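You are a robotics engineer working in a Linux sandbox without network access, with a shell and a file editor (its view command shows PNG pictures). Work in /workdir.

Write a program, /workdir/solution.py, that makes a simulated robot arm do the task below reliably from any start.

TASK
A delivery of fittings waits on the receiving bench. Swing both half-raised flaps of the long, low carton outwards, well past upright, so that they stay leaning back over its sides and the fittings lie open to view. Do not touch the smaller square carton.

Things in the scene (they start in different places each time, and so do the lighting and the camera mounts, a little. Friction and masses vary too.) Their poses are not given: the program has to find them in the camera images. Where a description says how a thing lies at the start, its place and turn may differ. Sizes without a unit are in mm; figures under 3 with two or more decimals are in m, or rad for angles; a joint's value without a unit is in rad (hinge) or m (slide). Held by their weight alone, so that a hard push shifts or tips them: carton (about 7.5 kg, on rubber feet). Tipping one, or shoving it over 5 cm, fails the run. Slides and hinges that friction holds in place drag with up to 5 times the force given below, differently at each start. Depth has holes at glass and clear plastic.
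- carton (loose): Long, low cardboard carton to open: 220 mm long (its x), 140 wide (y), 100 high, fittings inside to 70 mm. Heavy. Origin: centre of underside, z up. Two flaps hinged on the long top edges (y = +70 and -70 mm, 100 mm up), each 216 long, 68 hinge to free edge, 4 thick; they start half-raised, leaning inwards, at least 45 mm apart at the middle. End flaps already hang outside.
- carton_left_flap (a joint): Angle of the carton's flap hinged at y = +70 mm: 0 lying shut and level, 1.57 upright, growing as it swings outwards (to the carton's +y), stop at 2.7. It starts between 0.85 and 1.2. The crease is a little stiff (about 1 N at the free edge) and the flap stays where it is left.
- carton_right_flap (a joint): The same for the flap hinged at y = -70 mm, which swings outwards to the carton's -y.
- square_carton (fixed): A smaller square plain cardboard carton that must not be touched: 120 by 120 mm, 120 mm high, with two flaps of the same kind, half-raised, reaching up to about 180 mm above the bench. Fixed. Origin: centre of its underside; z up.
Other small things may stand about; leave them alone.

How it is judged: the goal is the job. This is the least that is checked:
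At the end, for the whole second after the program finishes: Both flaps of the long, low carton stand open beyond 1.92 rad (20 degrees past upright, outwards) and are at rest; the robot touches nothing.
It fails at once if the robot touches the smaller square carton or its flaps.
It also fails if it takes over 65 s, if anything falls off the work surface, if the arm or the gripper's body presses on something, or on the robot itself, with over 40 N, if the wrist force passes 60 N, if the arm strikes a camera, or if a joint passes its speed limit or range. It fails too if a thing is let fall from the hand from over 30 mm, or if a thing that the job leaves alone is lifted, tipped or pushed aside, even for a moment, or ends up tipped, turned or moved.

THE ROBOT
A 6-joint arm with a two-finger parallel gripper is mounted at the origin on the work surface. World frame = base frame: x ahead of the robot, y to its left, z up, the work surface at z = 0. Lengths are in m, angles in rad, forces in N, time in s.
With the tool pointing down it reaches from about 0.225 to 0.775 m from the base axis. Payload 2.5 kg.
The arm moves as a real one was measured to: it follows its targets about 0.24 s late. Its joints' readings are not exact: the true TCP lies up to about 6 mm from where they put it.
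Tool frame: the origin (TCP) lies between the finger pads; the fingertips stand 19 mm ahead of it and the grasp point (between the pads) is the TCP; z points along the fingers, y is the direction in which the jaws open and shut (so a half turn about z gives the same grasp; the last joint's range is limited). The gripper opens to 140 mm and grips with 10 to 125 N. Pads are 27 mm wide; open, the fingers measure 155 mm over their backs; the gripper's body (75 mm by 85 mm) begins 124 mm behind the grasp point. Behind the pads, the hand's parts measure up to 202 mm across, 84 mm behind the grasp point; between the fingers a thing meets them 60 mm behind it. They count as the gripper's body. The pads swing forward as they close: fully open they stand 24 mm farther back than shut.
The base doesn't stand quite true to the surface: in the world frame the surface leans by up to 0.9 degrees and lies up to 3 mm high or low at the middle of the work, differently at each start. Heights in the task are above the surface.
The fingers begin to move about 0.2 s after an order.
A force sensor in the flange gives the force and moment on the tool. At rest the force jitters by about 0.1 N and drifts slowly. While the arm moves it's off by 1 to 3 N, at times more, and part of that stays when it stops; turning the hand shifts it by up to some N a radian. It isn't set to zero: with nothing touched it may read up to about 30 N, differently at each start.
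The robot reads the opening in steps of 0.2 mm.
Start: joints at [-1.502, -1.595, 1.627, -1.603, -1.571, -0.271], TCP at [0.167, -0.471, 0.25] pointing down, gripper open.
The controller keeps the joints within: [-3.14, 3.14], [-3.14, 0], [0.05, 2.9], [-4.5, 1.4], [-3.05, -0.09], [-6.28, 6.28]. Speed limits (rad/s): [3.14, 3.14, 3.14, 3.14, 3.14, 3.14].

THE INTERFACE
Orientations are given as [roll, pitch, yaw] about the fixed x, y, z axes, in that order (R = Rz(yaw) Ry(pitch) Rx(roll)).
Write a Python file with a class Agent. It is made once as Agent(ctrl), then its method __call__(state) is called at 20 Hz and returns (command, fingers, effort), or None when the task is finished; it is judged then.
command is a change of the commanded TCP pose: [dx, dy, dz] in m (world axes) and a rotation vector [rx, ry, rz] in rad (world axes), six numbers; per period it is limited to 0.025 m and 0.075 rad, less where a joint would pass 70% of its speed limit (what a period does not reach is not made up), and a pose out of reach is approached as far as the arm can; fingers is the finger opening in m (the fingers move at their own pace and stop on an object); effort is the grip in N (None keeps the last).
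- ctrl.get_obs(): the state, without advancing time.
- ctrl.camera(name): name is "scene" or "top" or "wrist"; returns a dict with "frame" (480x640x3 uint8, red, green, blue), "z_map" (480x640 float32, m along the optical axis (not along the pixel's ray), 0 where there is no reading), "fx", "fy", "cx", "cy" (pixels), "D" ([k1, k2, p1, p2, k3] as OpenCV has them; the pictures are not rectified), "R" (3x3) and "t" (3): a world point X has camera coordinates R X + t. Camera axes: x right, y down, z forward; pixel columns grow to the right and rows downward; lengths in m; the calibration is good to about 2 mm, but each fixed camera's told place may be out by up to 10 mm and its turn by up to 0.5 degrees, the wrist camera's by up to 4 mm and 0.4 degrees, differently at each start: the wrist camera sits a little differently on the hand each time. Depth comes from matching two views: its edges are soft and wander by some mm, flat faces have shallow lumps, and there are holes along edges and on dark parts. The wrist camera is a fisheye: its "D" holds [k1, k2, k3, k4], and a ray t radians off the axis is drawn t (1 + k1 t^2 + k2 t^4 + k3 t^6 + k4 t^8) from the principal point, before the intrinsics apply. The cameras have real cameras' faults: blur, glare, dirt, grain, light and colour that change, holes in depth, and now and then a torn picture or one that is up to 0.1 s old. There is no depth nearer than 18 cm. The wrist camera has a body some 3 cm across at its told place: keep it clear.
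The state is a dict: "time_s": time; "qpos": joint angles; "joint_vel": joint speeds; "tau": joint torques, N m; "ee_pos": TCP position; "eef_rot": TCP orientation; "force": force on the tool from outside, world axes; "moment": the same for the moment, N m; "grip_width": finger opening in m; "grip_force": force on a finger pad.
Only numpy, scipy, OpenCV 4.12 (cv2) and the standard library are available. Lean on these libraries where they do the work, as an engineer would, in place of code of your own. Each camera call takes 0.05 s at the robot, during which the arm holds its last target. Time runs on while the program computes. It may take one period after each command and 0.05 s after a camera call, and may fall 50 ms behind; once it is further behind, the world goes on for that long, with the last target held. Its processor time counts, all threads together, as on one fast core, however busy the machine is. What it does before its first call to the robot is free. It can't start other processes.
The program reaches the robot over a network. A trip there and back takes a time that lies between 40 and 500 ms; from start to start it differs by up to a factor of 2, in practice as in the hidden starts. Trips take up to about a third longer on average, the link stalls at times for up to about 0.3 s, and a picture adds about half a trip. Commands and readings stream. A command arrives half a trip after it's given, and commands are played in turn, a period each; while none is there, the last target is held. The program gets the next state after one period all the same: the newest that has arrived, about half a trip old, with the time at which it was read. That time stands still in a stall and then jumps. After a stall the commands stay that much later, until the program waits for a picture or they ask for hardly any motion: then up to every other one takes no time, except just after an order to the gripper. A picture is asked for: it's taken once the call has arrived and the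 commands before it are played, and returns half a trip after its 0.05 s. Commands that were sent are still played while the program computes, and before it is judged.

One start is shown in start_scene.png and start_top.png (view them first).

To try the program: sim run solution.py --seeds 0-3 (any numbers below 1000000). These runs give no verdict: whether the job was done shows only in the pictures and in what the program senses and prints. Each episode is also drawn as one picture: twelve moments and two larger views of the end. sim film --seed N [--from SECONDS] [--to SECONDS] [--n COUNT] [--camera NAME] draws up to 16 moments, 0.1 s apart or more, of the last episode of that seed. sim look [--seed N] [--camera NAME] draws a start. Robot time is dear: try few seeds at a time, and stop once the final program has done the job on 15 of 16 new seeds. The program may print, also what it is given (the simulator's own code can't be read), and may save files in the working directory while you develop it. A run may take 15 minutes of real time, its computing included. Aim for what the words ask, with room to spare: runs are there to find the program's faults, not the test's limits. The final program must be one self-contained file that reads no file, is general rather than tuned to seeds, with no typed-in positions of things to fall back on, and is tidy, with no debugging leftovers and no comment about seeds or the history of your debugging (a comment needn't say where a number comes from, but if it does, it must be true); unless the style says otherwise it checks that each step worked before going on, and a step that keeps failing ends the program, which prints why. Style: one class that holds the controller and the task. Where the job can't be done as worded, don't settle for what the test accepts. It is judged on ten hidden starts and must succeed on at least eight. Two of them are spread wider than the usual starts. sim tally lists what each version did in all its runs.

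```bash
cd /workdir; ls -la; sim --help; nproc; python3 -V
```

View /workdir/start_scene.png

View /workdir/start_top.png

```text
total 708
drwxr-xr-x  3 agent agent   4096 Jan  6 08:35 .
drwxr-xr-x 23 root  root    4096 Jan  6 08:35 ..
drwxr-xr-x  2 agent agent   4096 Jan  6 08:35 pics
-rw-r--r--  1 agent agent 377258 Jan  1  1970 start_scene.png
-rw-r--r--  1 agent agent 328854 Jan  1  1970 start_top.png
usage: sim [-h] {run,look,film,tally} ...

positional arguments:
  {run,look,film,tally}

options:
  -h, --help            show this help message and exit
4
Python 3.13.15
```

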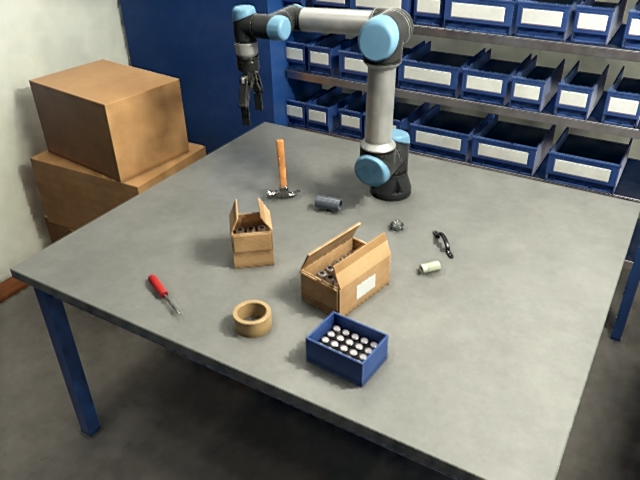

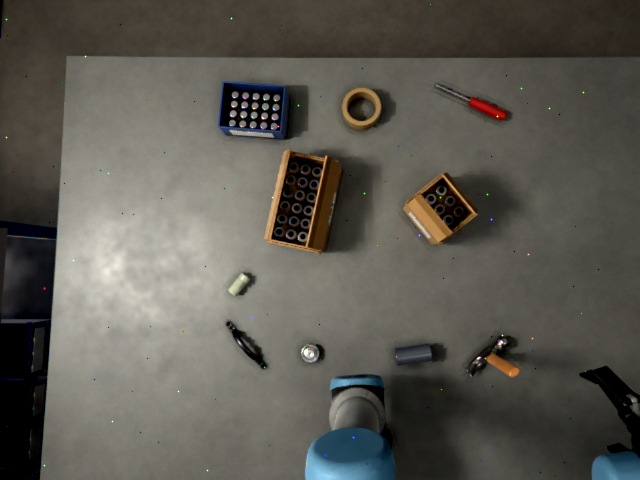

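```bash
cd /workdir; sim run --help; sim look --help; sim film --help; for s in 1 2 3 4 5 6; do sim look --seed $s --camera top; done; ls pics; python3 -c "import matplotlib; print('mpl')"
```

```text
usage: sim run [-h] [--seeds SEEDS] [--film] program

positional arguments:
  program

options:
  -h, --help     show this help message and exit
  --seeds SEEDS
  --film
usage: sim look [-h] [--seed SEED] [--camera CAMERA]

options:
  -h, --help       show this help message and exit
  --seed SEED
  --camera CAMERA
usage: sim film [-h] [--seed SEED] [--from START] [--to STOP] [--n N]
                [--camera CAMERA]

options:
  -h, --help       show this help message and exit
  --seed SEED
  --from START
  --to STOP
  --n N
  --camera CAMERA
picture: /workdir/pics/look_1.png
picture: /workdir/pics/look_2.png
picture: /workdir/pics/look_3.png
picture: /workdir/pics/look_4.png
picture: /workdir/pics/look_5.png
picture: /workdir/pics/look_6.png
look_1.png
look_2.png
look_3.png
look_4.png
look_5.png
look_6.png
Traceback (most recent call last):
  File "<string>", line 1, in <module>
    import matplotlib; print('mpl')
    ^^^^^^^^^^^^^^^^^
ModuleNotFoundError: No module named 'matplotlib'
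```

```bash
cd /workdir; python3 -c "
import cv2,numpy as np
im=[cv2.imread(f'pics/look_{i}.png') for i in range(1,7)]
cv2.imwrite('m.png',np.vstack([np.hstack(im[:3]),np.hstack(im[3:])]))"
```

View /workdir/m.png

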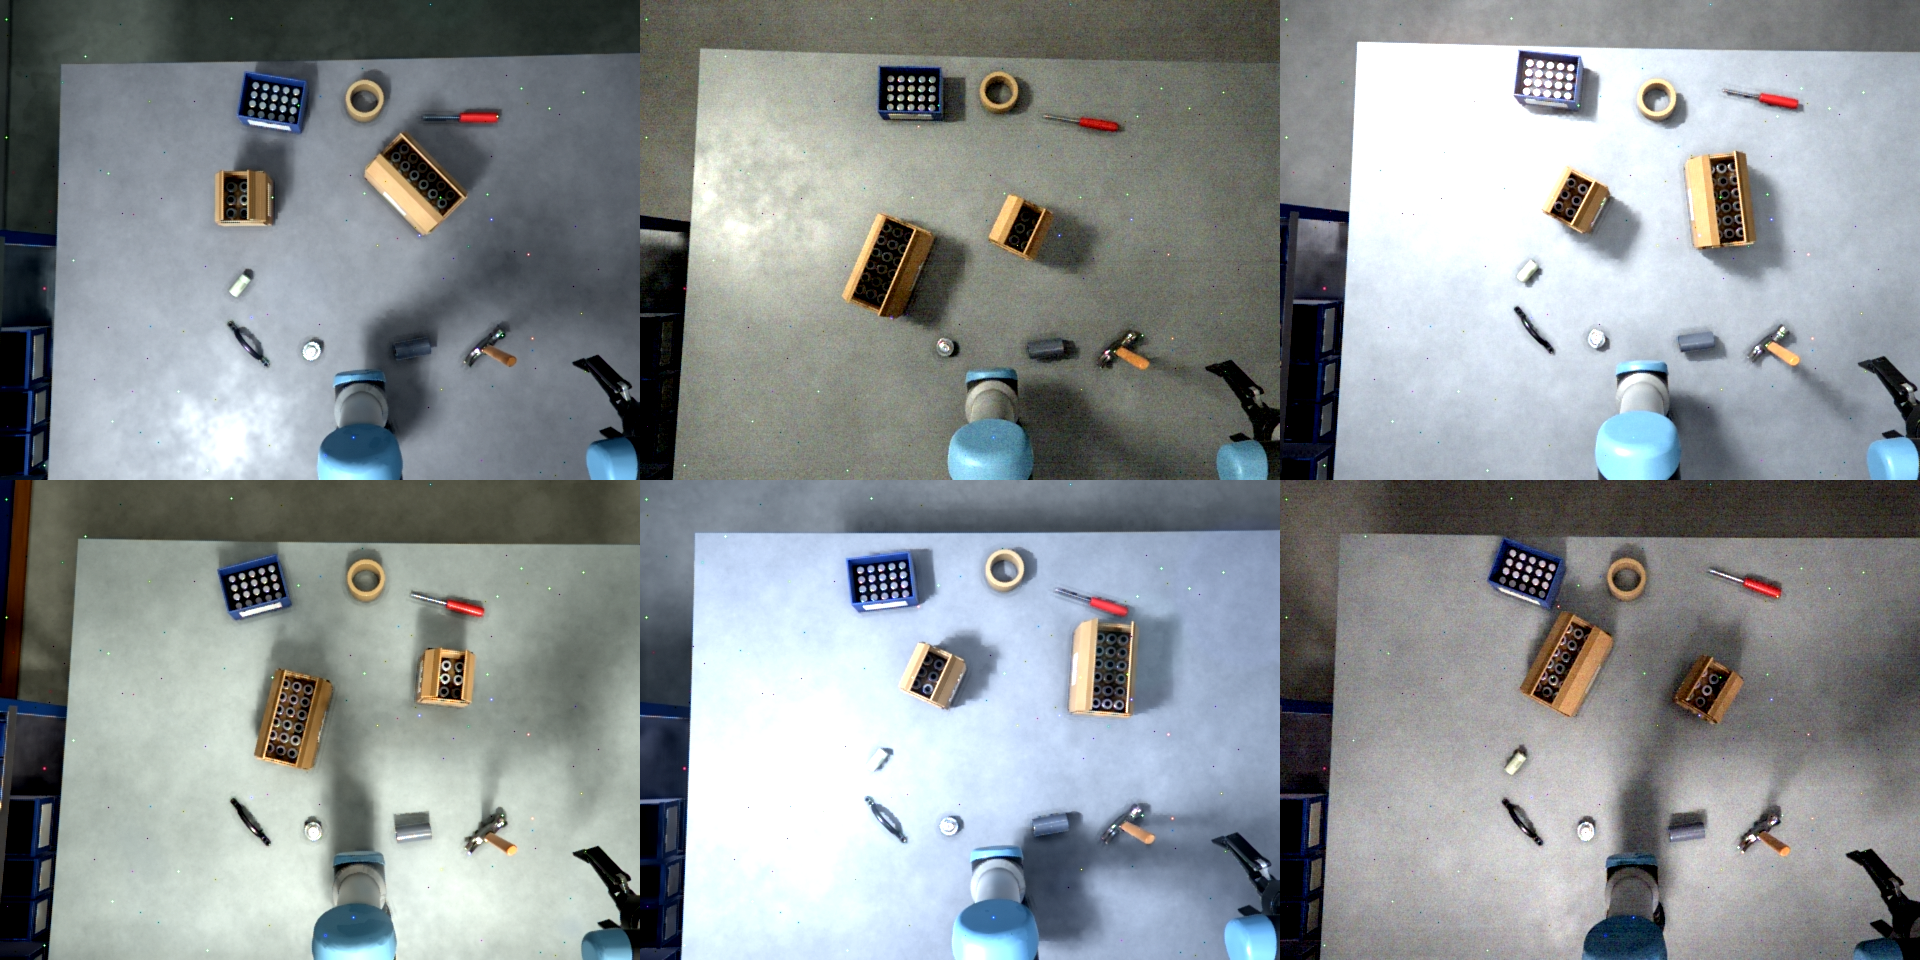

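```bash
cd /workdir; mkdir -p data; cat > cap.py <<'E'
import numpy as np, pickle, time
from scipy.spatial.transform import Rotation as Ro
class Agent:
    def __init__(s,c):
        s.c=c; s.g=s.run(); s.st=None
    def __call__(s,st):
        s.st=st
        return next(s.g,None)
    def run(s):
        d={'st0':s.st}; print(s.st)
        for n in('top','scene','wrist'):
            d[n]=s.c.camera(n); print(n,{k:v for k,v in d[n].items() if k not in('frame','z_map')}, s.c.get_obs()['time_s'])
        p=np.array(s.st['ee_pos'])
        for tgt,n,rot in (([.167,-.471,.36],12,0),([.45,-.2,.36],30,.7),([.5,0,.36],20,.4)):
            for i in range(n): yield np.r_[(np.array(tgt)-p)/n,0,0,rot/n],0.0,20
            p=np.array(tgt)
        for i in range(20):
            print(s.st['time_s'],s.st['ee_pos'])
            yield np.zeros(6),0.0,20
        d['w2']=s.c.camera('wrist'); d['st2']=s.c.get_obs(); print(d['st2'])
        pickle.dump(d,open(f'data/cap_{time.time():.3f}.pkl','wb'))
E
sim run cap.py --seeds 1-2; ls data pics
```

```text
seed 1: ran (8.46 s)
  peaks (forces smoothed over 0.04 s; joint_speed as a share of its limit): {'wrist_N': 1.65, 'joint_speed': 0.19}
  printed:
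    {'time_s': 0.0, 'qpos': array([-1.502304, -1.5945  ,  1.6272  , -1.6035  , -1.5708  , -0.271296]), 'joint_vel': array([-4.81533521e-04,  9.86446877e-05, -1.01910434e-03,  1.73507800e-04,
            1.40020324e-03,  9.66334792e-04]), 'tau': array([ 2.96317365e-01, -2.27689757e+01, -2.36884195e+01, -2.62631568e+00,
            3.48920110e-02,  3.55089233e-03]), 'ee_pos': array([ 0.16665285, -0.47141832,  0.25019886]), 'eef_rot': array([ 3.14158813e+00, -2.55450898e-06, -1.23100800e+00]), 'force': array([ 0.48189892, -5.19252096, -2.08059232]), 'moment': array([0.01261317, 0.00225075, 0.00693287]), 'grip_force': 0.0, 'grip_width': 0.140008}
    top {'fx': 489.2, 'fy': 489.2, 'cx': 350.7, 'cy': 223.2, 'D': array([0.0271, 0.    , 0.    , 0.    , 0.    ]), 'R': array([[-0.02005992, -0.99979055, -0.00405549],
           [-0.99752848,  0.0202874 , -0.0672708 ],
           [ 0.06733898,  0.00269602, -0.99772651]]), 't': array([0.04744435, 0.54301371, 1.26519596])} 0.5167
    scene {'fx': 616.6666666666666, 'fy': 616.6666666666666, 'cx': 319.5, 'cy': 239.5, 'D': array([0., 0., 0., 0., 0.]), 'R': array([[-0.51729499,  0.85568772,  0.0142977 ],
           [ 0.46284232,  0.29377984, -0.83634347],
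           [-0.71984921, -0.4260187 , -0.54801932]]), 't': array([ 0.24135455, -0.20565564,  2.21931324])} 1.2667
    wrist {'fx': 265.145, 'fy': 265.475, 'cx': 315.96, 'cy': 238.75, 'D': array([-1.84e-02, -1.22e-03, -1.33e-03,  4.00e-05]), 'R': array([[-0.94258842, -0.33395475,  0.00113637],
           [-0.32501727,  0.91813376,  0.22670281],
           [-0.07675182,  0.21331811, -0.97396332]]), 't': array([-0.0074051 ,  0.45822072,  0.57470617])} 2.025
    5.1167 [ 0.46165089 -0.1525741   0.35996695]
    5.1667 [ 0.46452497 -0.14258224  0.35998519]
    5.2333 [ 0.4681718  -0.1292531   0.35999963]
    5.2667 [ 0.46994042 -0.12258939  0.35999901]
    5.3 [ 0.47168267 -0.11592137  0.36000632]
    5.375 [ 0.47554255 -0.10093279  0.36001122]
    5.425 [ 0.47808528 -0.09094619  0.3600131 ]
    5.475 [ 0.48060964 -0.08096331  0.36002093]
    5.5167 [ 0.48270605 -0.07263867  0.3600227 ]
    5.5667 [ 0.48521982 -0.06265663  0.36002762]
    5.6167 [ 0.48772492 -0.05267358  0.36002665]
    5.6833 [ 0.49107366 -0.03936841  0.3599941 ]
    5.725 [ 0.49309669 -0.03119346  0.36002653]
    5.7667 [ 0.49484214 -0.02390129  0.36003479]
    5.8333 [ 0.49684967 -0.0149552   0.36007992]
    5.875 [ 0.49771776 -0.01097796  0.36004234]
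    5.925 [ 0.49846136 -0.00748839  0.36002056]
    5.975 [ 0.49896477 -0.00506697  0.36000959]
    6.025 [ 0.49930932 -0.00340902  0.35999847]
    6.075 [ 0.4995395  -0.00227398  0.36000353]
    {'time_s': 6.9167, 'qpos': array([-0.27132 , -1.566396,  1.3167  , -1.321104, -1.5708  , -0.140316]), 'joint_vel': array([-4.26496456e-04,  1.09167510e-04,  2.33549900e-04,  2.02699656e-05,
            6.37795568e-04, -2.08638788e-04]), 'tau': array([-1.02325096e-01, -2.28569773e+01, -2.30453838e+01, -2.64255872e+00,
            1.84954204e-02, -3.22348412e-03]), 'ee_pos': array([ 5.00004502e-01, -4.24584372e-06,  3.59997137e-01]), 'eef_rot': array([ 3.14158850e+00, -3.12338447e-06, -1.31004000e-01]), 'force': array([ 2.65840869,  2.46351937, -2.38634618]), 'moment': array([ 0.03605667, -0.00062149,  0.0595574 ]), 'grip_force': 0.0, 'grip_width': 0.0}
seed 2: ran (8.67 s)
  peaks (forces smoothed over 0.04 s; joint_speed as a share of its limit): {'wrist_N': 1.64, 'joint_speed': 0.19}
  printed:
    {'time_s': 0.0, 'qpos': array([-1.502292, -1.5945  ,  1.6272  , -1.6035  , -1.5708  , -0.271296]), 'joint_vel': array([-0.00030932, -0.00059607,  0.00138964, -0.00014999,  0.00090226,
           -0.00106169]), 'tau': array([-2.30260083e-01, -2.23325974e+01, -2.37179716e+01, -2.64632525e+00,
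            1.00648099e-03, -2.72735829e-03]), 'ee_pos': array([ 0.16665851, -0.47141632,  0.25019886]), 'eef_rot': array([ 3.14158813e+00, -2.55450898e-06, -1.23099600e+00]), 'force': array([-0.22780346, -1.48084486, -7.0310069 ]), 'moment': array([ 0.03637268, -0.10621444,  0.0219354 ]), 'grip_force': 0.0, 'grip_width': 0.140008}
    top {'fx': 489.2, 'fy': 489.2, 'cx': 350.7, 'cy': 223.2, 'D': array([0.0271, 0.    , 0.    , 0.    , 0.    ]), 'R': array([[ 0.01390272, -0.99981519,  0.01327788],
           [-0.99670455, -0.01491835, -0.07973376],
           [ 0.07991711, -0.01212561, -0.99672776]]), 't': array([0.00971711, 0.55600833, 1.2671009 ])} 0.525
    scene {'fx': 616.6666666666666, 'fy': 616.6666666666666, 'cx': 319.5, 'cy': 239.5, 'D': array([0., 0., 0., 0., 0.]), 'R': array([[-0.52386056,  0.85174524, -0.01000766],
           [ 0.4864907 ,  0.28952765, -0.82431823],
           [-0.69921163, -0.43669644, -0.56603826]]), 't': array([ 0.26613551, -0.21907626,  2.24426826])} 1.3833
    wrist {'fx': 265.145, 'fy': 265.475, 'cx': 315.96, 'cy': 238.75, 'D': array([-1.84e-02, -1.22e-03, -1.33e-03,  4.00e-05]), 'R': array([[-0.94258848, -0.33395459,  0.00113643],
           [-0.32501711,  0.91813385,  0.22670268],
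           [-0.07675179,  0.21331797, -0.97396335]]), 't': array([-0.00740516,  0.45822118,  0.57470598])} 2.1917
    5.2833 [ 0.46014164 -0.15757743  0.35996166]
    5.3417 [ 0.46357583 -0.14591507  0.35997642]
    5.3917 [ 0.46636173 -0.13591817  0.35999075]
    5.4417 [ 0.46905333 -0.12592209  0.35999885]
    5.4667 [ 0.47037525 -0.12092077  0.36000477]
    5.5 [ 0.47210986 -0.11426214  0.36000134]
    5.5583 [ 0.47511444 -0.10260467  0.36000912]
    5.6083 [ 0.47765935 -0.09261817  0.36001008]
    5.7 [ 0.48228642 -0.07430465  0.36002417]
    5.7417 [ 0.48437789 -0.06598279  0.36002186]
    5.7917 [ 0.48688244 -0.05600394  0.36002645]
    5.85 [ 0.48982441 -0.0443645   0.35997374]
    5.9 [ 0.49230367 -0.03440614  0.36001321]
    5.95 [ 0.4945141  -0.02526188  0.3600317 ]
    5.9833 [ 0.49569399 -0.02014544  0.36006319]
    6.0333 [ 0.49703972 -0.01407978  0.36007006]
    6.0917 [ 0.49811919 -0.00908318  0.36002644]
    6.1333 [ 0.49864465 -0.00658521  0.36000887]
    6.175 [ 0.49902691 -0.00474267  0.36000947]
    6.2333 [ 0.49939066 -0.002982    0.35999823]
    {'time_s': 7.125, 'qpos': array([-0.27132 , -1.566408,  1.316724, -1.321104, -1.5708  , -0.140316]), 'joint_vel': array([ 3.05396901e-04,  7.45459843e-04,  5.17747920e-05,  3.67721550e-05,
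           -9.38614225e-04, -1.97204337e-04]), 'tau': array([-2.58458362e-01, -2.34081481e+01, -2.30766379e+01, -2.62732142e+00,
           -1.58292954e-02,  3.16904210e-03]), 'ee_pos': array([ 4.99996952e-01, -2.14577719e-06,  3.59991401e-01]), 'eef_rot': array([ 3.14159018e+00,  8.75867775e-06, -1.31004000e-01]), 'force': array([-0.63266121,  0.34242547, -7.36374913]), 'moment': array([ 0.11526113, -0.05157668, -0.01116757]), 'grip_force': 0.0, 'grip_width': 0.0}
seed 1 drawn, picture: /workdir/pics/film_2_1.png
seed 2 drawn, picture: /workdir/pics/film_2_2.png
2 run
data:
cap_1799224648.863.pkl
cap_1799224649.502.pkl

pics:
film_2_1.png
film_2_2.png
look_1.png
look_2.png
look_3.png
look_4.png
look_5.png
look_6.png
```

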